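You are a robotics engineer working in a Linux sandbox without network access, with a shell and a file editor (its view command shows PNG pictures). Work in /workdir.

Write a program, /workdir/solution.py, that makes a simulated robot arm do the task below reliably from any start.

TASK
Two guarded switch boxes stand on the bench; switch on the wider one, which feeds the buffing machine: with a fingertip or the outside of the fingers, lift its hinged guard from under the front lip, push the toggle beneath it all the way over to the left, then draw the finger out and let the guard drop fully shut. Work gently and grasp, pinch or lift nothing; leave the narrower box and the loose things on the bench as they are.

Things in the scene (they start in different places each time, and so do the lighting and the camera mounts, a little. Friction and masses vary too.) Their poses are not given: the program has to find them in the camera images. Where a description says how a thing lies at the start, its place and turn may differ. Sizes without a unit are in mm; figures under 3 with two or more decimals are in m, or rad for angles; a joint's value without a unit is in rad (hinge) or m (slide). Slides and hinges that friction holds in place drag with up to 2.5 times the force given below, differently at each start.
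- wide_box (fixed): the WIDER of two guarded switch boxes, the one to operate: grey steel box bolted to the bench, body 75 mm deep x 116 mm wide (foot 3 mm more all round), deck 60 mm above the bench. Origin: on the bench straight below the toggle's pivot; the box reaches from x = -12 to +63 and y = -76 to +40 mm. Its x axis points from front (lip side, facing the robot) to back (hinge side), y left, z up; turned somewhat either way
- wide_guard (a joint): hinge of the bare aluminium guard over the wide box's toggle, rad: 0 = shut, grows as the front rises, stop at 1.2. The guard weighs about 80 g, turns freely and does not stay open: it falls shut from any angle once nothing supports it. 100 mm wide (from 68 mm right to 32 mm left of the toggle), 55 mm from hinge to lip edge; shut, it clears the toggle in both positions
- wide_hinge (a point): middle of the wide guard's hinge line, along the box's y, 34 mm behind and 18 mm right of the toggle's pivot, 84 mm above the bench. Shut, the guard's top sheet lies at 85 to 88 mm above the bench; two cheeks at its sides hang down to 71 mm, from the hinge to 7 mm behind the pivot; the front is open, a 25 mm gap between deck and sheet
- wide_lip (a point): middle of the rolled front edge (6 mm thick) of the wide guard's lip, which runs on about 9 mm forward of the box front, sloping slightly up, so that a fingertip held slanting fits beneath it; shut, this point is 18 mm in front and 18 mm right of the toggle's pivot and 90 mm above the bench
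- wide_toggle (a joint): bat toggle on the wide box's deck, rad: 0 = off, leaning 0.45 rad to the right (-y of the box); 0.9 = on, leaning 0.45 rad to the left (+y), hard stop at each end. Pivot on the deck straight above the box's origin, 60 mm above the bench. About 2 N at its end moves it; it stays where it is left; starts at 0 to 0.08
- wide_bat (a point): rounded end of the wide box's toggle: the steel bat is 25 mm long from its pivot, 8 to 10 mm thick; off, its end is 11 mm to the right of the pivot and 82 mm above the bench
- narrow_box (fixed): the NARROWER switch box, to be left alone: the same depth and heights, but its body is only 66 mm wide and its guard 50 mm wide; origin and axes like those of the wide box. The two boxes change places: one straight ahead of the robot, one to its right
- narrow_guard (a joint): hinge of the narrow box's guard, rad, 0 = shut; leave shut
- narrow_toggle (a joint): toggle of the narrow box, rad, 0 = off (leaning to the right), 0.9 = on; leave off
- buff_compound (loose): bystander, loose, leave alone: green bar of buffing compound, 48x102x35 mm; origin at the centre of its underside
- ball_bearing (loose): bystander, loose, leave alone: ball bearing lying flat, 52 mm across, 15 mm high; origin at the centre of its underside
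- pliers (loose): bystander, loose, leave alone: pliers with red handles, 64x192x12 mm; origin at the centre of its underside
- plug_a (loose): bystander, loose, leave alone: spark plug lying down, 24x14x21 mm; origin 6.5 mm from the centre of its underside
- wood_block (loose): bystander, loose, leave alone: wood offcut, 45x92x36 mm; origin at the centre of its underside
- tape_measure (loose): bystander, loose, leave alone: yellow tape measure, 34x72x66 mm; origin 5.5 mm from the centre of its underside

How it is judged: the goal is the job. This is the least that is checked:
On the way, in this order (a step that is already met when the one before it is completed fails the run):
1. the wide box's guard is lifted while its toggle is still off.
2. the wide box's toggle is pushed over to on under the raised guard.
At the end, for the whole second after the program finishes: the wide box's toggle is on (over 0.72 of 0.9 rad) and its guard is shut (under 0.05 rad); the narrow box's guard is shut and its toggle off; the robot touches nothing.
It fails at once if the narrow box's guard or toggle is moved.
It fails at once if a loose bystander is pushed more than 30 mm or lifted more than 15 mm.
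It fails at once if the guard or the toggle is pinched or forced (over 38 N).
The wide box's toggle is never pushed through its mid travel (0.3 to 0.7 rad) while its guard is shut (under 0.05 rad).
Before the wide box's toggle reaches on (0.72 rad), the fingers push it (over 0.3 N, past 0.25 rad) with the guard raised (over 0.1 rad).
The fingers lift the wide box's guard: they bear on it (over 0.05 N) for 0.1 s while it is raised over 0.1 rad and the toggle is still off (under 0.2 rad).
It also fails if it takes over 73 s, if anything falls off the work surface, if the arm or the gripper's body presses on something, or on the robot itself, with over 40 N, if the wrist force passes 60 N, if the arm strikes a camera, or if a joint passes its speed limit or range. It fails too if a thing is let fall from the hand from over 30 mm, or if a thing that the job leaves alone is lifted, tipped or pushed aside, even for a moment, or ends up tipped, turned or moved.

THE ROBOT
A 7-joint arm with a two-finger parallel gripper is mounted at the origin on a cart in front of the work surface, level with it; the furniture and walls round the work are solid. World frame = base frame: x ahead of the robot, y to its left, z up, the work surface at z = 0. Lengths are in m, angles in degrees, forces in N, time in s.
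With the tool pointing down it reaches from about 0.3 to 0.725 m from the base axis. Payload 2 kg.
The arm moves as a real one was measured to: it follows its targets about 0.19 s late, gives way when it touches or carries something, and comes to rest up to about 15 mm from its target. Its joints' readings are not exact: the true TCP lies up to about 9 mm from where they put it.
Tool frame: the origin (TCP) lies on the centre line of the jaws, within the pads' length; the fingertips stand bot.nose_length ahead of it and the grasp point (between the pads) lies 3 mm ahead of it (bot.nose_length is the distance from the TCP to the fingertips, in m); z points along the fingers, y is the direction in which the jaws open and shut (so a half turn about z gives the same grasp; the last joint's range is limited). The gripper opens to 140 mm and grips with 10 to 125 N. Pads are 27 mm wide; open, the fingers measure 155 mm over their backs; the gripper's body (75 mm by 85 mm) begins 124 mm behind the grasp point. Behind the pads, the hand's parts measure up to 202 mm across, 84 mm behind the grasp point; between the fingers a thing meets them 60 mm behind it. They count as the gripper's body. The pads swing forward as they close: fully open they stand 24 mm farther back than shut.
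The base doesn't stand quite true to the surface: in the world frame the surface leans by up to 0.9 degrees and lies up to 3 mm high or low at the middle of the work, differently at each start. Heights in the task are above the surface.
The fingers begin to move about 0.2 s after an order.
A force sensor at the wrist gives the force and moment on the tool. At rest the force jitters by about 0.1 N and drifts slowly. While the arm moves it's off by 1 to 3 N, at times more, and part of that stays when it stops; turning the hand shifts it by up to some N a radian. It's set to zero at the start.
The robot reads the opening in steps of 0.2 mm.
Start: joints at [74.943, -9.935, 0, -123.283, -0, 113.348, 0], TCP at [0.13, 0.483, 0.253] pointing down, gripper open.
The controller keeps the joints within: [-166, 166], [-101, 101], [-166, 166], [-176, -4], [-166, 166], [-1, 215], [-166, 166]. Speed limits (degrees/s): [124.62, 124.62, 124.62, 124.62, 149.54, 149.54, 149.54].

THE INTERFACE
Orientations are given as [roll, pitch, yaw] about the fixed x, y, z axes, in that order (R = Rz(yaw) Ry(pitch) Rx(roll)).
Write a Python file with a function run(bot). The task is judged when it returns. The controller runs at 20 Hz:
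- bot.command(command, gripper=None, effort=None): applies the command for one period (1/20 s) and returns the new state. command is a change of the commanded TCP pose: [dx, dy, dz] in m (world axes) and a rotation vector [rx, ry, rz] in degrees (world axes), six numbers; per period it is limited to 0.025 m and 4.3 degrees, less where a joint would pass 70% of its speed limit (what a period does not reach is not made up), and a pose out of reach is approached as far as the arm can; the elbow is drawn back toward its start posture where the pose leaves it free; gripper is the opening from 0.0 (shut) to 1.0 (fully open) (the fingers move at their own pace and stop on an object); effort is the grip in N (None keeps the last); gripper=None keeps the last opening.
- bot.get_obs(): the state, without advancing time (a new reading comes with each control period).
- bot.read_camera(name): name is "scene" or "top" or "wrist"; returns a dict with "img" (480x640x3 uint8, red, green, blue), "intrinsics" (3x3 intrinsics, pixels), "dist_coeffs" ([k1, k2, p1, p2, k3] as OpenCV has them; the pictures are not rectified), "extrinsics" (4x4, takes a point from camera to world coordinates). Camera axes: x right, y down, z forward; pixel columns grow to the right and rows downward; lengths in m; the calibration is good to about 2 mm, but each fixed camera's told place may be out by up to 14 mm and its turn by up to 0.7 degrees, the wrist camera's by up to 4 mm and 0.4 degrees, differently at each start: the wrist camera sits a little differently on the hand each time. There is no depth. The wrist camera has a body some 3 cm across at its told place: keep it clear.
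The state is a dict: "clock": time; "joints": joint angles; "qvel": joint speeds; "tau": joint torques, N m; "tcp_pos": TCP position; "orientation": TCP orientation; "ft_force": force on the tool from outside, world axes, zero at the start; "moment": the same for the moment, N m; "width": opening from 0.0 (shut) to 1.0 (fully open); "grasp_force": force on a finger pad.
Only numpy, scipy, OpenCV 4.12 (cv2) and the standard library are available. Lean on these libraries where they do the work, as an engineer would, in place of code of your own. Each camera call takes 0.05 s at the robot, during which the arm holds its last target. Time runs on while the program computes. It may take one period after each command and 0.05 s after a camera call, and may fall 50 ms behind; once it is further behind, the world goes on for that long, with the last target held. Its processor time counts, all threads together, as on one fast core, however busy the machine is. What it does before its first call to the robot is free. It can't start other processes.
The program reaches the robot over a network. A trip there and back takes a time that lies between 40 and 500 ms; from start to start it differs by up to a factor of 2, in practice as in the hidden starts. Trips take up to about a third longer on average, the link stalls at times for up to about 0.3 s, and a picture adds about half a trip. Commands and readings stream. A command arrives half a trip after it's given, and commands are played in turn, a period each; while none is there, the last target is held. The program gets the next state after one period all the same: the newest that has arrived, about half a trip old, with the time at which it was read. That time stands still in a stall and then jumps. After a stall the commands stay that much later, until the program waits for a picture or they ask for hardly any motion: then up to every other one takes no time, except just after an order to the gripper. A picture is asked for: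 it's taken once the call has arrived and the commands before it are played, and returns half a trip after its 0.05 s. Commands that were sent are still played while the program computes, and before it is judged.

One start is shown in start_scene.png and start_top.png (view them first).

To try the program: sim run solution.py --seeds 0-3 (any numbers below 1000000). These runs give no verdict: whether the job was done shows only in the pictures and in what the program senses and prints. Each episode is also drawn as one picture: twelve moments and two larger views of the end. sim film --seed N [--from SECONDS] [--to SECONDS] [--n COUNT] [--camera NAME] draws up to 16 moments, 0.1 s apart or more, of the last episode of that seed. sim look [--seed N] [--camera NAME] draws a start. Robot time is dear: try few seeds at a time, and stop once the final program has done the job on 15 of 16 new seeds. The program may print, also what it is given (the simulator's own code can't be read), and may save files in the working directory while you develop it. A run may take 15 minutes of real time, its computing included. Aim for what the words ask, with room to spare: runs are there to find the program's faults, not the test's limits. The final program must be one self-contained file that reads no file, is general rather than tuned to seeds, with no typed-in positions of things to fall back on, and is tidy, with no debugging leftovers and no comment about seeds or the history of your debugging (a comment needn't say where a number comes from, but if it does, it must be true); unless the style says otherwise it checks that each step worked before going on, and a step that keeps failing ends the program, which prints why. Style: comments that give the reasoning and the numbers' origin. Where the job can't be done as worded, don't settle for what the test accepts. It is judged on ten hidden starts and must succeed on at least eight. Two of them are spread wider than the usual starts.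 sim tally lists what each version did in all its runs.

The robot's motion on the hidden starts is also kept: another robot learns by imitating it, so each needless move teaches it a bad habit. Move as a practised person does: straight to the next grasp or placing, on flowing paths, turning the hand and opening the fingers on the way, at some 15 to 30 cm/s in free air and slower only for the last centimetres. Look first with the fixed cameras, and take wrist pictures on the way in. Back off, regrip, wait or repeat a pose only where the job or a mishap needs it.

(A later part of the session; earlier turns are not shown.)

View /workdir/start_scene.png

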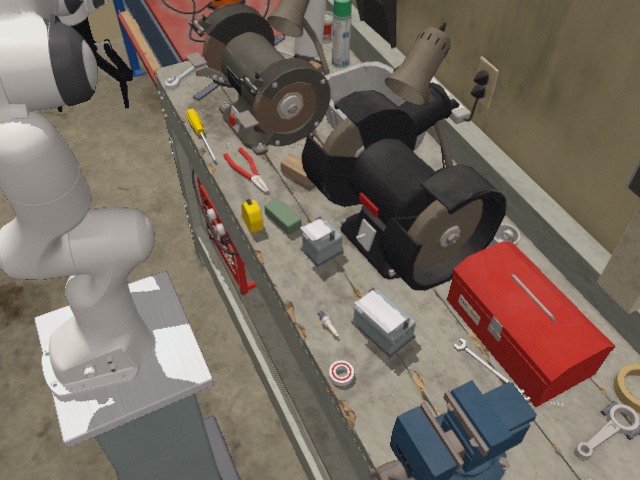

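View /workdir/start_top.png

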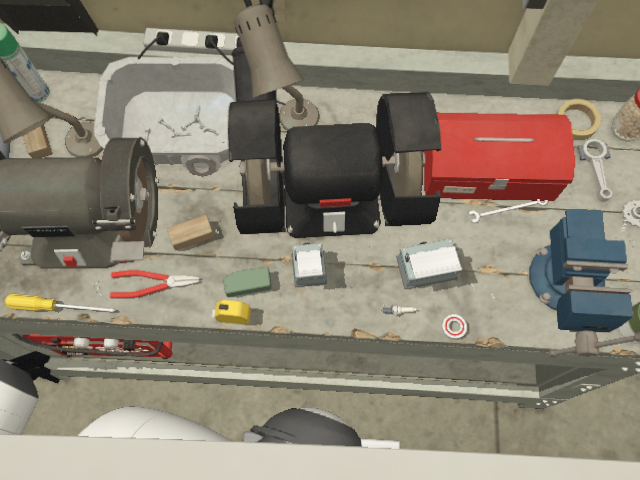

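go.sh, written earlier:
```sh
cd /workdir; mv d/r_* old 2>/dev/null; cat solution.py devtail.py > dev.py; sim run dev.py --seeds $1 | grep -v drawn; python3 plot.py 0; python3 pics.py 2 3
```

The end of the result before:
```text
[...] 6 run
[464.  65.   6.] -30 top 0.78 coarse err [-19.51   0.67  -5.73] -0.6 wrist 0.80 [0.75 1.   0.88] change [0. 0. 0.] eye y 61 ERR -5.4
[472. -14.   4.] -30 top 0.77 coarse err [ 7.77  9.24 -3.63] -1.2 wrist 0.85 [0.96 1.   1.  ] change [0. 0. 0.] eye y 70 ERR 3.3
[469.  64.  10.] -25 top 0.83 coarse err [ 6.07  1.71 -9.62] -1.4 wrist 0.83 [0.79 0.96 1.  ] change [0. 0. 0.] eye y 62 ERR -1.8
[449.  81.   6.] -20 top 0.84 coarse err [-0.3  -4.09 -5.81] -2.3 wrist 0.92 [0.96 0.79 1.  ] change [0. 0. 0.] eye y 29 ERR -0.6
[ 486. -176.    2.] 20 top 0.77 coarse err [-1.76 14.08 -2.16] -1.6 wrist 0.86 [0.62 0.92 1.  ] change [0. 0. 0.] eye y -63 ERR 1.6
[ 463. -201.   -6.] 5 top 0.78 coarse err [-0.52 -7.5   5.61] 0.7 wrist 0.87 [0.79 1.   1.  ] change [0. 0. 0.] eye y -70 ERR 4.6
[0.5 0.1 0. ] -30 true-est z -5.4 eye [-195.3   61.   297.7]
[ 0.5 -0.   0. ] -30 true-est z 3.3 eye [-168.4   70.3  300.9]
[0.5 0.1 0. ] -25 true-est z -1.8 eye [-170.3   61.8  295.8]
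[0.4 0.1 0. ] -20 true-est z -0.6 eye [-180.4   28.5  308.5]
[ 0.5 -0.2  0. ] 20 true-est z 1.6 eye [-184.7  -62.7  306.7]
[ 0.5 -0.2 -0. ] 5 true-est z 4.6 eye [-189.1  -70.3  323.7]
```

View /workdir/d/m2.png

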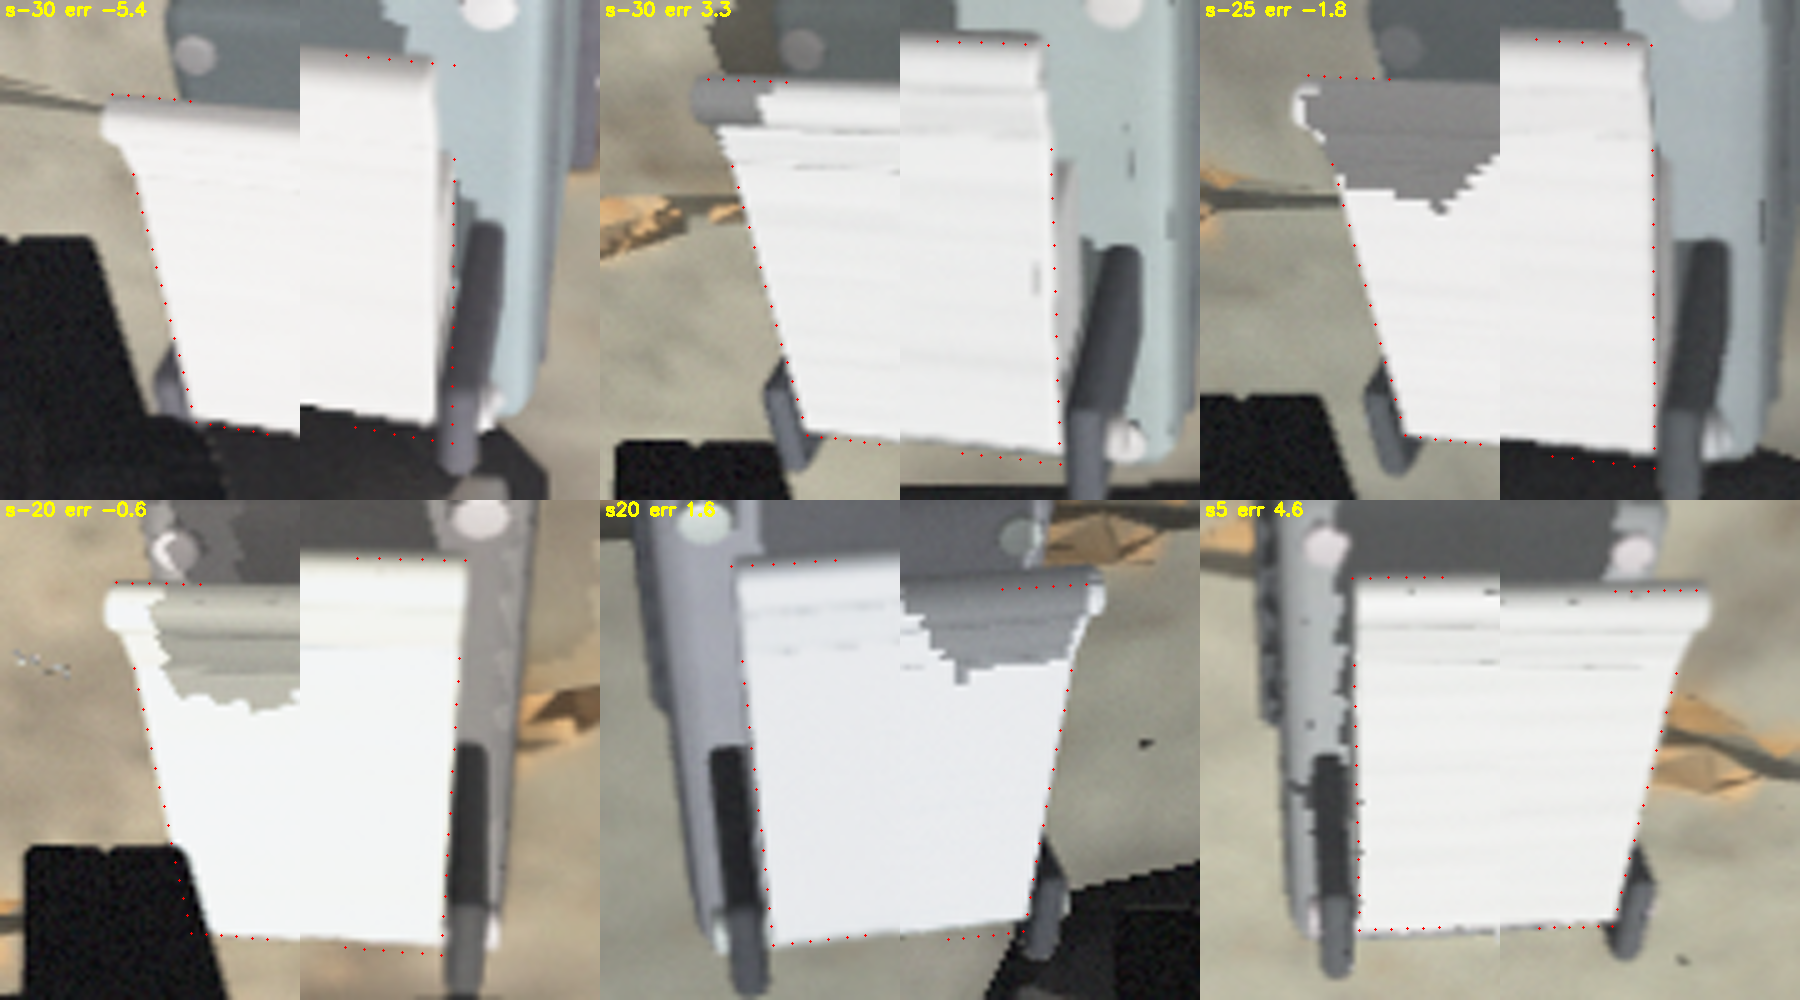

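```bash
cd /workdir && cat solution.py
```

```bash
cd /workdir && cat go.sh devtail.py t17.py ed.py; ls; sim tally | tail -40
```

```text
"""Switch on the wider of two guarded switch boxes with the shut fingers.

A fixed camera finds the wide guard. One wrist picture on the way in places it
relative to the fingertip. The slanting finger then hooks under the lip, lifts
it, slides in beside the toggle with the guard resting on its front face,
pushes the toggle to its left stop and draws out, which lowers the guard.

Lengths are in m unless multiplied by MM, angles in degrees, forces in N.
The box frame is the task's: origin below the toggle's pivot, x back, y left.
"""
import cv2
import numpy as np
from scipy.interpolate import PchipInterpolator, make_interp_spline
from scipy.ndimage import map_coordinates, median_filter
from scipy.optimize import least_squares
from scipy.spatial.transform import Rotation, Slerp

MM = 1e-3
PERIOD = 0.05

# The wide box, from the task description.
GUARD_X = np.array([-21, 34]) * MM
GUARD_Y = np.array([-68, 32]) * MM
GUARD_TOP = 88 * MM
GUARD_CENTRE = np.array([GUARD_X.mean(), GUARD_Y.mean(), GUARD_TOP])
LIP = np.array([-18, 0, 90]) * MM
LIP_RADIUS = 3 * MM
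DECK = 60 * MM
BAT_LEAN = 0.45  # rad, at either stop
BAT_RADIUS = 4 * MM
BAT_DRAG = 2.5 * 2 * 25  # N mm at most: 2.5 times 2 N at the end of the 25 mm bat

# The shut fingers end in a face 27 mm (pad width) by 15 mm (155 over the backs less 140 open).
TIP_HALF_WIDTH = 13.5 * MM
TIP_HALF_THICKNESS = 7.5 * MM

# The arm as modified Denavit-Hartenberg rows (a, d, alpha): a Franka arm's published table,
# with 0.329 m from the last joint to the TCP, which reproduces the given start pose.
LINKS = [(0, 0.333, 0), (0, 0, -90), (0, 0.316, 90), (0.0825, 0, 90),
         (-0.0825, 0.384, -90), (0, 0, 90), (0.088, 0.329, 90)]
JOINT_RANGE = np.array([[-166, -101, -166, -176, -166, -1, -166],
                        [166, 101, 166, -4, 166, 215, 166]])
# How fast, per s, the controller draws each joint back to its start (fitted to logged moves).
POSTURE_PULL = np.array([0, 0.5, 0.5, 0.5, 0.5, 0.5, 0])
# The controller's springs, fitted to logged contacts: at the joints (N m/rad), and at the
# flange (N/m, N m/rad), which is 0.222 m behind the TCP.
JOINT_STIFFNESS = np.array([53, 40, 66, 33, 46, 33, 13])
FLANGE_STIFFNESS = np.repeat([400, 16], 3)
FLANGE = np.array([0, 0, -0.222])

CRUISE = 0.29  # m/s in free air
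# Sideways leans of the finger. Over 20 to the left it would slip off the guard's right end.
LEANS = range(-30, 21, 5)
ATTEMPTS = 3


class Mishap(Exception):
    """A step did not work: why, and how many mm higher the next push should be."""

    def __init__(self, reason, push_higher=0):
        super().__init__(reason)
        self.push_higher = push_higher


# ---------------------------------------------------------------- geometry

class Frame:
    """A rigid pose, mapping its own coordinates to the world's and back."""

    def __init__(self, origin, turn):
        self.origin, self.turn = np.asarray(origin, float), turn

    def to_world(self, points):
        return self.turn.apply(points) + self.origin

    def to_local(self, points):
        return self.turn.apply(points - self.origin, inverse=True)

    def moved(self, shift, yaw=0.0):
        return Frame(self.to_world(shift), self.turn * about_z(yaw))


def about_z(angle):
    return Rotation.from_euler("z", angle, degrees=True)


def tool_frame(state):
    return Frame(state["tcp_pos"], Rotation.from_euler("xyz", state["orientation"], degrees=True))


# -------------------------------------------------------------- perception

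class Picture:
    """An undistorted camera picture with its projection."""

    def __init__(self, shot):
        self.rgb = cv2.undistort(shot["img"], shot["intrinsics"],
                                 np.asarray(shot["dist_coeffs"])).astype(np.float32)
        # Bare aluminium is bright in all channels; the yellowish bench and painted things are not.
        self.whiteness = self.rgb.min(axis=2)
        self.eye = shot["extrinsics"][:3, 3]
        self.matrix = shot["intrinsics"] @ np.linalg.inv(shot["extrinsics"])[:3]

    def project(self, points):
        rays = points @ self.matrix[:, :3].T + self.matrix[:, 3]
        return rays[:, :2] / rays[:, 2:]

    def plan(self, plane, cell, radius):
        """Whiteness on a square grid about the plane's origin; rows run along its x."""
        axes = plane.turn.as_matrix() * cell
        corner = plane.to_world([-radius * cell, -radius * cell, 0])
        warp = self.matrix @ np.vstack([np.c_[axes[:, 1], axes[:, 0], corner], [0, 0, 1]])
        return cv2.warpPerspective(self.whiteness, warp, (2 * radius + 1,) * 2,
                                   flags=cv2.INTER_LINEAR | cv2.WARP_INVERSE_MAP,
                                   borderMode=cv2.BORDER_REPLICATE)


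def search_guard(picture, planes, reach, cell, need_back):
    """Slide the wide guard's rectangle over each plane; return the box and a score from 0 to 1.

    The score is the geometric mean of the four edges' contrast (full at 100 grey levels), so
    the half-as-wide guard of the other box, which can match only three, loses. Without
    `need_back` the back edge, which the fingers may hide, counts for little.
    """
    half = np.rint(np.array([np.ptp(GUARD_X), np.ptp(GUARD_Y)]) / 2 / cell).astype(int)
    border = half.max() + 4
    radius = int(reach / cell) + border
    box, best = None, -1.0
    for plane in planes:
        plan = picture.plan(plane, cell, radius)
        score = 1.0
        for axis in (0, 1):
            step = (np.roll(plan, -2, axis) - np.roll(plan, 2, axis)) / 100
            strip = [1, 1]
            strip[axis] = int(1.8 * half[1 - axis]) | 1
            for side in (-1, 1):
                contrast = cv2.blur(np.minimum(edge_strength(-side * step), 1), strip)
                if (axis, side) == (0, 1) and not need_back:
                    contrast = 0.7 + 0.3 * contrast
                score = score * np.roll(contrast, -side * half[axis], axis)
        score = score[border:-border, border:-border]
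        peak = np.unravel_index(score.argmax(), score.shape)
        if score[peak] > best:
            centre = np.r_[(np.array(peak) + border - radius) * cell, 0]
            box, best = plane.moved(centre - GUARD_CENTRE), score[peak]
    return box, max(best, 0) ** 0.25


def edge_strength(fall):
    """Brightness should fall going outward, but a shadow can reverse that: count it less."""
    return np.maximum(fall, -0.4 * fall)


def fit_edges(picture, image, edges, frame, windows, full_slope, may_turn):
    """Shift (and yaw) `frame` until its edges, each (start, end, outward), lie on the image's.

    Each round searches across the edges within a narrower window, in pixels.
    Returns the fitted frame and, per edge, the share of its length that was found.
    """
    samples = 24
    starts, ends, outward = (np.array(column, float) for column in zip(*edges))
    points = np.linspace(starts, ends, samples, axis=1).reshape(-1, 3)
    along = np.repeat((ends - starts) / samples, samples, axis=0)
    outward = np.repeat(outward * MM, samples, axis=0)
    smooth = cv2.GaussianBlur(image, (0, 0), 0.8)

    def placed(pose):
        return frame.moved(pose[:3] * MM, pose[3] if may_turn else 0.0)

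    def seen(pose, offset=0.0):
        return picture.project(placed(pose).to_world(points + offset))

    def misses(pose):
        return np.sum((seen(pose) - found) * normals, axis=1)

    pose = np.zeros(4)
    for window in windows:
        pixels = seen(pose)
        normals = (seen(pose, along) - pixels)[:, ::-1] * [1, -1]
        normals *= np.sign(np.sum(normals * (seen(pose, outward) - pixels), axis=1, keepdims=True))
        normals /= np.linalg.norm(normals, axis=1, keepdims=True)
        steps = np.linspace(-window, window, 61)
        probes = pixels[:, None] + steps[:, None] * normals[:, None]
        profiles = map_coordinates(smooth, probes.T[::-1]).T
        strength = edge_strength(-np.gradient(profiles, steps, axis=1) / full_slope)
        found = probes[np.arange(len(probes)), strength.argmax(axis=1)]
        weight = np.minimum(strength.max(axis=1), 1)
        # The weak pull towards the start holds whatever the edges leave undetermined.
        pose = least_squares(lambda p: np.r_[weight * misses(p), 0.02 * p], pose,
                             loss="soft_l1", f_scale=0.3).x
    hits = (np.abs(misses(pose)) < 1.2) & (weight > 0.3)
    return placed(pose), hits.reshape(-1, samples).mean(axis=1)


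def find_box(bot):
    """Place the wide box with a fixed camera; its told pose makes this good to some 3 cm."""
    # The search covers the arm's reach ahead of the base and to its right, at any turn up to 48.
    planes = [Frame([0.5, -0.1, GUARD_TOP], about_z(yaw)) for yaw in range(-48, 49, 4)]
    for name in ("top", "scene"):
        picture = Picture(bot.read_camera(name))
        box, score = search_guard(picture, planes, 0.3, 2.5 * MM, need_back=True)
        if score > 0.53:  # measured: the wide guard scores over 0.6, anything else under 0.5
            return box
    raise Mishap("neither fixed camera shows the wide guard")


def calibrate_tip(bot):
    """The shut fingertip in the tool frame, as the wrist camera sees it.

    The camera may sit 4 mm off its told place. Measuring the open pads with it gives the
    fingertip the same error as the box, so the error drops out between the two.
    """
    picture = Picture(bot.read_camera("wrist"))
    tool = tool_frame(bot.get_obs())
    # Open, the pads are 140 mm apart and stand 24 mm farther back than shut. Their rounded
    # corners put the visible outline about 0.4 mm inside the nominal one.
    x, z = TIP_HALF_WIDTH - 0.4 * MM, bot.nose_length - 24 * MM
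    edges = []
    for side in (-1, 1):
        inner, outer = side * 70 * MM, side * 77.1 * MM
        edges += [((-x + 2 * MM, inner, z), (x - 2 * MM, inner, z), (0, -side, 0)),
                  ((-x, outer, z - 4 * MM), (-x, outer, z - 35 * MM), (-1, side, 0))]
    # On a log scale the black pads stand out more than any edge behind them.
    blackness = -np.log(picture.rgb.max(axis=2) + 10)
    pads, found = fit_edges(picture, blackness, edges, tool, (16, 6, 2), 0.15, may_turn=False)
    tip = np.array([0, 0, bot.nose_length])
    if found.min() < 0.5:
        print("The pads were not seen clearly: using the wrist camera's told place.")
        return tip
    return tip + tool.to_local(pads.origin)


def guard_edges(picture, box):
    """The shut guard's lip and two sides. Its back edge is often behind the finger."""
    # The lip is a roll, so its outline lies where the line of sight grazes it.
    eye = box.to_local(picture.eye)
    sight = (LIP - eye) * [1, 0, 1]
    x, _, z = LIP + LIP_RADIUS * np.cross([0, 1, 0], sight / np.linalg.norm(sight))
    edges = [((x, GUARD_Y[0] + 3 * MM, z), (x, GUARD_Y[1] - 3 * MM, z), (-1, 0, 0))]
    for y, side in zip(GUARD_Y, (-1, 1)):
        # Seen from outside, a lit cheek (from x = 7 back) would add to the guard's width.
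        end = 5 * MM if side * (eye[1] - y) > 0 else 26 * MM
        edges.append(((-8 * MM, y, GUARD_TOP), (end, y, GUARD_TOP), (0, side, 0)))
    return edges


def measure_box(picture, rough):
    """Place the box from a wrist picture of its shut guard; None if that is not seen clearly."""
    # Heights span the arm's 9 mm and the bench's 3 mm of error; the reach, the fixed camera's.
    planes = [rough.moved(GUARD_CENTRE + [0, 0, z * MM], yaw)
              for z in range(-12, 17, 4) for yaw in (-4, -2, 0, 2, 4)]
    box, score = search_guard(picture, planes, 45 * MM, 0.8 * MM, need_back=False)
    # The 100 mm between the two sides gives the distance.
    box, found = fit_edges(picture, picture.whiteness, guard_edges(picture, box), box,
                           (5, 3, 2), 14, may_turn=True)
    return box if score > 0.4 and found[0] > 0.5 and found[1:].min() > 0.25 else None


def guard_is_down(picture, box):
    """Whether the lip is back where it was, within the 5 mm that the arm's readings may drift."""
    seen, found = fit_edges(picture, picture.whiteness, guard_edges(picture, box)[:1], box,
                            (9, 3), 14, may_turn=False)
    return found[0] > 0.5 and np.linalg.norm(seen.origin - box.origin) < 5 * MM


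# ------------------------------------------------------------------ motion

def smooth_path(waypoints, start_speed, end_speed):
    """Time a curve through (point, speed) pairs: per period, the point and the share done."""
    acceleration = 0.6
    points, speeds = (np.array(column, float) for column in zip(*waypoints))
    knots = np.r_[0, np.cumsum(np.linalg.norm(np.diff(points, axis=0), axis=1) + 1e-6)]
    fine = np.linspace(0, knots[-1], 400)
    curve = PchipInterpolator(knots, points)(fine)  # does not overshoot its waypoints
    lengths = np.linalg.norm(np.diff(curve, axis=0), axis=1) + 1e-9
    done = np.r_[0, np.cumsum(lengths)]
    speed = np.minimum.reduce([np.interp(fine, knots, speeds),
                               np.sqrt(start_speed ** 2 + 2 * acceleration * done),
                               np.sqrt(end_speed ** 2 + 2 * acceleration * (done[-1] - done))])
    times = np.r_[0, np.cumsum(2 * lengths / (speed[1:] + speed[:-1]))]
    ticks = np.linspace(0, times[-1], int(np.ceil(times[-1] / PERIOD)) + 1)[1:]
    return zip(make_interp_spline(times, curve, k=1)(ticks), np.interp(ticks, times, done / done[-1]))


def halfway(start, goal):
    """The via point of the swing to the box.

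    A straight line would pass too near the base for the elbow, and a wide arc too near the
    machines behind the boxes, so pass half way round at a radius of 0.45 m.
    """
    azimuth = np.mean([np.arctan2(p[1], p[0]) for p in (start, goal)])
    return np.array([0.45 * np.cos(azimuth), 0.45 * np.sin(azimuth), (start[2] + goal[2]) / 2])


def kinematics(joints):
    """TCP poses (n, 4, 4) and Jacobians (n, 6, 7) for n postures in rad."""
    pose, frames = np.eye(4), []
    for (a, d, alpha), angles in zip(LINKS, joints.T):
        link = np.tile(np.eye(4), (len(angles), 1, 1))
        twists = np.full(len(angles), np.radians(alpha))
        link[:, :3, :3] = Rotation.from_euler("XZ", np.c_[twists, angles]).as_matrix()
        link[:, :3, 3] = [a, 0, 0] + d * link[:, :3, 2]
        pose = pose @ link
        frames.append(pose)
    axes, origins = np.array(frames)[..., :3, 2], np.array(frames)[..., :3, 3]
    jacobian = np.concatenate([np.cross(axes, pose[:, :3, 3] - origins), axes], axis=-1)
    return pose, jacobian.transpose(1, 2, 0)


class Arm:
    """Streams fingertip targets and trims out the 5 to 10 mm by which friction stops it short."""

    MEMORY = 40  # periods, more than the slowest link and the arm's lag together

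    def __init__(self, bot, tip_offset):
        self.bot, self.tip_offset = bot, tip_offset
        self.state = bot.get_obs()
        self.goal, self.turn = self.tip, tool_frame(self.state).turn
        self.start_posture = np.radians(self.state["joints"])
        self.speed = 0.0
        self.trim = np.zeros(3)
< truncated lines 322-372 >
...peed

    def cross_to(self, goal, turn):
        """Swing over to `goal` in free air, and time the link and the arm on the way."""
        self.follow([(halfway(self.goal, goal), CRUISE), (goal, CRUISE)], turn)
        # The delay is the shift that best lays the last second's readings on the targets.
        sent, reached = np.array(self.sent), np.array(self.reached[-20:])
        misfit = [np.linalg.norm(sent[:len(sent) - lag][-20:] - reached) for lag in range(30)]
        self.lag = int(np.argmin(misfit))
        self.zero_force()  # turning the hand has shifted the sensor by several N

    def rehearse(self, times, routes, turns, turn_time):
        """Play n fingertip routes (n, len(times), 3) on a model of the controller.

        The hand turns to each of `turns` within `turn_time`. Returns, per route, the least
        distance of any joint from its limit, the highest joint speed, and the Jacobian's least
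        singular value.
        """
        dt = 0.2
        joints = np.tile(np.radians(self.state["joints"]), (len(routes), 1))
        spins = (turns * self.turn.inv()).as_rotvec()
        tips = PchipInterpolator(times, routes, axis=1)
        postures, jacobians = [], []
        for time in np.arange(0, times[-1], dt):
            turn = Rotation.from_rotvec(spins * min(time / turn_time, 1)) * self.turn
            pose, jacobian = kinematics(joints)
            error = np.c_[tips(time) - turn.apply(self.tip_offset) - pose[:, :3, 3],
                          (turn * Rotation.from_matrix(pose[:, :3, :3]).inv()).as_rotvec()]
            drift = (POSTURE_PULL * dt * (self.start_posture - joints))[..., None]
            change = drift + np.linalg.pinv(jacobian) @ (error[..., None] - jacobian @ drift)
            joints = joints + change[..., 0]
            postures.append(np.degrees(joints))
            jacobians.append(jacobian)
        margin = np.minimum(postures - JOINT_RANGE[0], JOINT_RANGE[1] - postures).min(axis=(0, 2))
        speed = np.abs(np.diff(postures, axis=0)).max(axis=(0, 2)) / dt
        return margin, speed, np.linalg.svd(jacobians, compute_uv=False).min(axis=(0, 2))

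    def compliance(self):
        """How far the fingertip gives way per N, as a 3 x 3 matrix in world axes."""
        jacobian = kinematics(np.radians([self.state["joints"]]))[1][0]
        flange, tip = (np.r_[jacobian[:3] + np.cross(jacobian[3:].T, self.turn.apply(point)).T,
                             jacobian[3:]] for point in (FLANGE, self.tip_offset))
        stiffness = np.diag(JOINT_STIFFNESS) + flange.T @ np.diag(FLANGE_STIFFNESS) @ flange
        return tip[:3] @ np.linalg.solve(stiffness, tip[:3].T)

    def check_force(self, limit):
        if np.linalg.norm(self.force) > limit:
            raise Mishap(f"the finger met {np.linalg.norm(self.force):.0f} N where it should move freely")

    def look(self):
        for _ in range(4):  # the arm arrives 0.19 s after its target; sooner, the picture blurs
            self.step(self.goal)
        picture = Picture(self.bot.read_camera("wrist"))
        self.state = self.bot.get_obs()
        # All earlier targets have been played by the time the picture returns.
        self.sent += [self.sent[-1]] * self.lag
        self.in_free_air += [False] * self.lag
        return picture


# ----------------------------------------------------------------- the job

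class Stance:
    """How the finger is held at the box, and the places that follow from that.

    `slant` tips the finger forward so that its front face gets under the lip. `lean` tips it
    sideways about that face's normal, so the face stays flat on the lip; positive points the
    finger to the left.
    """

    def __init__(self, box, slant, lean):
        self.box, self.slant, self.lean = box, slant, lean
        attitude = Rotation.from_euler("YX", [-slant, 180 + lean], degrees=True)
        self.turn = box.turn * attitude
        self.to_front = attitude.apply([TIP_HALF_WIDTH, 0, 0])
        self.to_left = attitude.apply([0, -TIP_HALF_THICKNESS, 0])
        # Enter between the bat (out to y = -16) and the guard's right cheek (y = -68), shifted
        # against the lean so that the upper part of the finger has room as well.
        self.entry_y = -37 + 4 * lean / 30
        # The front edge goes in to x = 14, which puts the bat beside the middle of the finger.
        # The tip's left edge should meet it 10 to 19 mm above the pivot: lower it has no
        # leverage, higher it slips over the bat's end. Aiming at z = 78 upright and at 73.5 when
        # leaning fully right was measured to give about 13 mm.
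        self.push_x = 14
        self.push_z = 78 + 0.15 * min(lean, 0) - self.edge_height(self.push_x, 0)
        # The box is measured from some 80 mm above the guard, already in this attitude, because
        # the readings' error changes as the hand turns. The lean swings the camera aside; the
        # shift in y brings it back to about between the guard's sides.
        self.viewpoint = self.tip_at(-10, max(-45, -30 + 1.5 * lean), 170)

    def tip_at(self, x, y, z):
        """The fingertip's centre in the world when its front edge is at box x, y, z in mm."""
        return self.box.to_world(np.array([x, y, z]) * MM - self.to_front)

    def front_edge(self, tip):
        """The inverse of `tip_at`."""
        return (self.box.to_local(tip) + self.to_front) / MM

    def edge_height(self, x, z):
        """Where the tip's sloping left edge passes the bat (x = 0), with the front edge at x, z."""
        run = min(x + self.to_left[0] / MM, 2 * self.to_front[0] / MM)
        return z + self.to_left[2] / MM - run * np.tan(np.radians(self.slant))

    def against_bat(self, tip):
        """The left edge's lever about the pivot, and how far it is past the bat's stop, in mm."""
        x, y, z = self.front_edge(tip)
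        lever = self.edge_height(x, z) - DECK / MM
        bat_side = lever * np.tan(BAT_LEAN) - BAT_RADIUS / MM / np.cos(BAT_LEAN)
        return lever, y + self.to_left[1] / MM - bat_side


def choose_stance(arm, box, leans, from_afar):
    """Rehearse the job in each stance and take the one that is easiest on the arm.

    Slanting the finger draws the wrist towards the base, where the elbow runs out of travel, and
    farther out it leads near singular postures. Leaning to one side or the other avoids both.
    """
    options = [Stance(box, slant, lean) for slant in (30, 26, 22, 18) for lean in leans]
    # The corners of the job's path (front edge, mm) and about how long it takes to each.
    corners = [(-38, -37, 58), (2, -37, 112), (14, -37, 85), (14, 0, 85), (-48, -10, 86)]
    seconds = [0, 1.3, 1.2, 1.2, 2.2, 1.4]
    routes = [[arm.goal] + [s.tip_at(*corner) for corner in corners] for s in options]
    if from_afar:
        for route, stance in zip(routes, options):
            route[1:1] = halfway(arm.goal, stance.viewpoint), stance.viewpoint
        seconds[1:1] = np.linalg.norm(np.diff(routes[0][:3], axis=0), axis=1) / CRUISE
    times = np.cumsum(seconds)
    turns = Rotation.concatenate([s.turn for s in options])
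    margin, speed, dexterity = arm.rehearse(times, np.array(routes), turns, times[2 if from_afar else 1])
    # Keep 9 degrees from the limits, the joints slow and singular postures at a distance;
    # then prefer much slant and little lean.
    cost = np.maximum(9 - margin, 0) / 2 + speed / 50 + 0.08 / dexterity
    cost += [(30 - s.slant) / 6 + abs(s.lean) / 60 for s in options]
    return options[cost.argmin()]


def sight_box(arm, stance):
    """Measure the box with the wrist camera, moving for a better view only if need be."""
    for shift in ((0, 0, 0), (15, 15, 15), (15, -15, 15)):
        point = stance.viewpoint + stance.box.turn.apply(shift) * MM
        if np.linalg.norm(point - arm.goal) > MM:
            arm.follow([(point, 0.1)])
        box = measure_box(arm.look(), stance.box)
        if box is not None:
            leans = [lean for lean in LEANS if abs(lean - stance.lean) <= 5]
            return choose_stance(arm, box, leans, from_afar=False)
    raise Mishap("the wrist camera does not show the shut guard")


def lift_guard(arm, stance):
    """Hook under the lip, raise the guard and slide in beneath it to the right of the bat."""
    at, y = stance.tip_at, stance.entry_y
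    limit = 14  # the guard weighs under 1 N; this much means a jam

    # Down past the lip (x = -21) with 2 cm to spare, and on to below the deck's height, so that
    # the joints have taken up their slack and the finger is already rising when it meets the lip.
    arm.follow([(at(-42, y, 100), 0.16), (at(-38, y, 68), 0.11), (at(-30, y, 57), 0.06)],
               stance.turn, end_speed=0.06, free=True, force_limit=limit)
    arm.zero_force()

    # The pad's friction, a little over 1, locks the guard if it is wedged forward before it has
    # opened some 0.4 rad. So lift in one steep stroke just inside the lip's arc. The stroke
    # crosses z = 76 where the front face touches the lip, measured 2 mm sooner than drawn.
    touch = -23 + 13 * np.tan(np.radians(stance.slant))
    arm.follow([(at(touch - 7, y, 61), 0.05), (at(touch - 1, y, 76), 0.04),
                (at(touch + 6, y, 95), 0.06), (at(touch + 16, y, 114), 0.07),
                (at(8, y, 106), 0.06)], end_speed=0.06, force_limit=limit)

    # Slide in along the finger and start across the gap to the bat while the readings catch up.
    arm.follow([(at(stance.push_x, y, stance.push_z), 0.04),
                (at(stance.push_x, y + 7, stance.push_z), 0.015)], free=True, force_limit=limit)

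    # The tip can be here only with the guard raised. Its height matters most for the push.
    for _ in range(int(4 / PERIOD)):
        x, _, z = stance.front_edge(arm.tip)
        if abs(x - stance.push_x) < 6 and abs(z - stance.push_z) < 3:
            return
        arm.step(arm.goal, free=True)
        arm.check_force(limit)
    raise Mishap("the finger did not get in under the guard")


def push_toggle(arm, stance):
    """Push left until the toggle is felt to stand against its stop."""
    left = stance.box.turn.apply([0, 1, 0])
    # The arm gives way about 3 mm per N, and askew: in some postures loading it straight to the
    # left makes the finger climb over the bat. So lower the target as the spring winds up.
    compliance = arm.compliance()
    give = compliance @ left
    sink = np.array([0, 0, give[2] / (give @ left)])
    start, start_y = arm.goal, stance.front_edge(arm.goal)[1]
    travel, relief, trace = 0.0, np.zeros(3), []
    for _ in range(int(10 / PERIOD)):
        push = -arm.force @ left
        lever, past = stance.against_bat(arm.tip)
        past -= 0.2 * push  # the hand bends by this much more than the joints show
        trace.append((past, push))
        # A moving toggle takes a nearly steady force. At the stop the force climbs while the
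        # finger stands still. To rule out a mere hitch, that must happen where the stop should
        # be, and under more torque than the toggle can drag with, even on a lever 3 mm shorter.
        push_before = next((p for where, p in reversed(trace) if where < past - 1.5), push)
        if push > push_before + 2.5 and abs(past) < 6 and push * (min(lever, 20) - 3) > BAT_DRAG:
            print(f"Toggle on its stop: {push:.1f} N at {lever:.0f} mm above the pivot, "
                  f"{past:+.1f} mm from the expected place.")
            return
        if past > 8:
            raise Mishap("the finger passed over the toggle", push_higher=-4)
        if push > 20:
            raise Mishap("the toggle sticks, or the finger is too low on it", push_higher=4)
        # Readings come up to 0.8 s late: slowing as the force grows keeps the overshoot to 4 N.
        travel += np.clip(3.5 * (14 - push), 14, 40) * PERIOD
        # The bat is met at about y = -20. The first 20 mm of lead are let be: half is friction
        # and delay, and the bat's rolling end needs the finger to rise a little anyway.
        finger_y = max(stance.front_edge(arm.tip)[1], -20)
        wound = max(start_y + travel - finger_y - 20, 0)
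        if push > 3:
            # The pad clings to the bat, so any mismatch in x or z builds up force. Yield to it,
            # slowly enough for the delay, but keep a little weight on the finger.
            stray = arm.force + push * left - [0, 0, 0.2 * push]
            relief = np.clip(relief + compliance @ stray * 0.6 / (arm.lag + 2), -12 * MM, 12 * MM)
        arm.step(start + (travel * left + wound * sink) * MM + relief, free=start_y + travel < -18)
    raise Mishap("the toggle's stop was not felt")


def draw_out(arm, stance):
    """Take the load off, back out level so the guard slides down shut, and rise clear of it.

    Returns the largest force with which the finger pulled to the right on the way.
    """
    at = stance.tip_at
    x, y, z = stance.front_edge(arm.tip)
    x, z = min(x, stance.push_x), min(z, stance.push_z + 2)
    # The target lies well beyond the sprung finger, so it first has to come back to it. Going
    # more than 3 mm farther could pull the toggle back if the finger had slipped over it.
    y -= 3
    route = [(at(x, y, z), 0.09)]
    if x > 0:
        # Passing lower than the shut lip sets the guard down before it can drop off the tip.
        route += [(at(x - 10, y, z), 0.06), (at(-20, y, 83), 0.06)]
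    # The finger trails its target by up to 12 mm here, so go well clear of the lip before rising.
    route += [(at(-44, y, 85), 0.1), (at(-50, y, 110), 0.17), (at(-46, y, 165), 0.2)]
    first = len(arm.forces)
    arm.follow(route)
    return median_filter((arm.forces[first:] - arm.force_zero) @ stance.box.turn.apply([0, 1, 0]), 5).max()


def work_switch(arm, stance):
    """One try at the job. Whatever happens, the finger ends clear of the box."""
    try:
        lift_guard(arm, stance)
        push_toggle(arm, stance)
    finally:
        pull = draw_out(arm, stance)
    if pull > 3:
        raise Mishap("the finger may have dragged the toggle back", push_higher=-4)


def switch_on(bot):
    box = find_box(bot)
    arm = Arm(bot, calibrate_tip(bot))
    stance = choose_stance(arm, box, LEANS, from_afar=True)
    arm.cross_to(stance.viewpoint, stance.turn)
    push_higher = 0
    for attempt in range(1, ATTEMPTS + 1):
        stance = sight_box(arm, stance)
        stance.push_z += push_higher
        try:
            work_switch(arm, stance)
            break
        except Mishap as mishap:
            print(f"Attempt {attempt}: {mishap}.")
            push_higher += mishap.push_higher
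    else:
        raise Mishap(f"{ATTEMPTS} attempts did not leave the toggle surely on")

    if not guard_is_down(arm.look(), stance.box):
        raise Mishap("the toggle is on, but the guard could not be seen to be shut")
    print("The wide box is switched on and its guard is shut.")


def run(bot):
    try:
        switch_on(bot)
    except Mishap as mishap:
        print(f"Stopped: {mishap}.")
```

```text
cd /workdir; mv d/r_* old 2>/dev/null; cat solution.py devtail.py > dev.py; sim run dev.py --seeds $1 | grep -v drawn; python3 plot.py 0; python3 xz.py; python3 peek.py; python3 fp.py

import pickle,time
class Log:
    def __init__(s,bot): s.bot=bot;s.L=[];s.pics=[];s.nose_length=bot.nose_length;s.arm=None;s.x={};s.tag=''
    def get_obs(s): return s.bot.get_obs()
    def command(s,*a,**k):
        o=s.bot.command(*a,**k);A=s.arm
        s.L.append((s.tag,o,A.goal.copy(),A.trim.copy()));return o
    def read_camera(s,n):
        c=s.bot.read_camera(n);s.pics.append((n,c,s.bot.get_obs(),len(s.L)));return c
    def save(s): pickle.dump(dict(L=s.L,pics=s.pics,**s.x),open('/workdir/d/r_%d.pkl'%(time.time()*1000),'wb'))
_run=run
PEEK=True
def run(bot):
    bot=Log(bot);G=globals();init=Arm.__init__
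    def ini(a,*k): init(a,*k);bot.arm=a
    Arm.__init__=ini
    def wrap(n):
        f=G[n]
        def g(arm,st):
            bot.tag=n[:4];b=st.box
            if n=='lift_guard' and 'O' not in bot.x:
                bot.x.update(O=b.origin,yaw=b.turn.as_rotvec(degrees=True)[2],off=arm.tip_offset,t=st.slant,s=st.lean,lag=arm.lag);print('box',b.origin.round(3),round(bot.x['yaw']),st.slant,st.lean,'lag',arm.lag,'cal',(arm.tip_offset*1000).round(1))
            if n=='draw_out' and PEEK: bot.read_camera('wrist')
            print(n,'%.1f'%arm.state['clock'],end='; ')
            r=f(arm,st)
            if r is not None: print("pull %.1f"%r)
            return r
        G[n]=g
    for n in('lift_guard','push_toggle','draw_out'): wrap(n)
    try: _run(bot)
    finally: bot.save()
from plot import *
import solution as S
from solution import *
np.set_printoptions(precision=2,suppress=True)
sg,fe=S.search_guard,S.fit_edges;R={}
def a(*x,**k): r=sg(*x,**k);R['s']=r[1];return r
def b(*x,**k): r=fe(*x,**k);R['f']=r[1];return r
S.search_guard,S.fit_edges=a,b
class B:
    def __init__(s,p): s.p=p
    def read_camera(s,n): return s.p
for f in sum([sorted(glob.glob(g+'/r_*')) for g in sys.argv[1:]],[]):
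    d=load(f);rough=find_box(B(d['pics'][0][1]));s0=R['s'];c=Picture(d['pics'][2][1]);box=measure_box(c,rough)
    if box is None: print(f,'NONE',R);continue
    print((d['O']*1000).round(),d['s'],'top %.2f'%s0,'coarse err',box.to_local(rough.origin)/MM,'%.1f'%(box.turn.inv()*rough.turn).as_rotvec(degrees=True)[2],'wrist %.2f'%R['s'],R['f'],'change',(box.origin-d['O'])/MM,'eye y %.0f'%(box.to_local(c.eye)[1]/MM),'ERR %.1f'%(d['low'][-3:].mean()-60-(box.origin-d['O'])[2]/MM) if 'tch' in f else '')
s=open('solution.py').read()
def rep(a,b):
    global s
    assert s.count(a)==1,a
    s=s.replace(a,b)
def between(a,b,new):
    global s
    i=s.index(a);j=s.index(b,i);s=s[:i]+new+s[j:]
def save(): open('solution.py','w').write(s)
d
dev.py
devtail.py
ed.py
ex1.py
ex2.py
exmain.py
fp.py
go.sh
grab.py
keep
kin.py
log.py
mot.py
old
peek.py
pics
pics.py
plot.py
solution.py
start_scene.png
start_top.png
t1.py
t10.py
t11.py
t12.py
t13.py
t14.py
t15.py
t16.py
t17.py
t2.py
t3.py
t4.py
t5.py
t6.py
t7.py
t8.py
t9.py
tch
tch0
tch1
touch.py
touch2.py
touchtail.py
vis.py
xz.py
versions 1-1: 2 runs
version 2, ex1.py: 2 runs, on seeds 0-1; peak wrist force 1 N, highest fall 0 mm, largest shift of a thing to be left alone 0 mm
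version 3, ex2.py: 3 runs, on seeds 0-2; peak wrist force 47 N, highest fall 0 mm, largest shift of a thing to be left alone 0 mm
version 4, ex2.py: 3 runs, on seeds 0-2; peak wrist force 38 N, highest fall 0 mm, largest shift of a thing to be left alone 0 mm
version 5, dev.py: 3 runs, on seeds 0-2; peak wrist force 22 N, highest fall 0 mm, largest shift of a thing to be left alone 0 mm
version 6, dev.py: 4 runs, on seeds 0-3; peak wrist force 20 N, highest fall 0 mm, largest shift of a thing to be left alone 0 mm
version 7, dev.py: 4 runs, on seeds 1,3-5; peak wrist force 17 N, highest fall 0 mm, largest shift of a thing to be left alone 0 mm
version 8, dev.py: 6 runs, on seeds 1,3,5-8; peak wrist force 19 N, highest fall 0 mm, largest shift of a thing to be left alone 0 mm
version 9, touch.py: 6 runs, on seeds 0,2-3,5-6,8; peak wrist force 26 N, highest fall 0 mm, largest shift of a thing to be left alone 0 mm
version 10, dev.py: 8 runs, on seeds 6,9-15; peak wrist force 33 N, highest fall 0 mm, largest shift of a thing to be left alone 0 mm
version 11, touch2.py: 3 runs, on seeds 9,11-12; peak wrist force 24 N, highest fall 0 mm, largest shift of a thing to be left alone 0 mm
version 12, touch2.py: 6 runs, on seeds 2,8-9,11-12,15; peak wrist force 25 N, highest fall 0 mm, largest shift of a thing to be left alone 0 mm
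version 13, touch2.py: 6 runs, on seeds 0,2-3,8,11-12; peak wrist force 24 N, highest fall 0 mm, largest shift of a thing to be left alone 0 mm
The program as it stands hasn't run.
```

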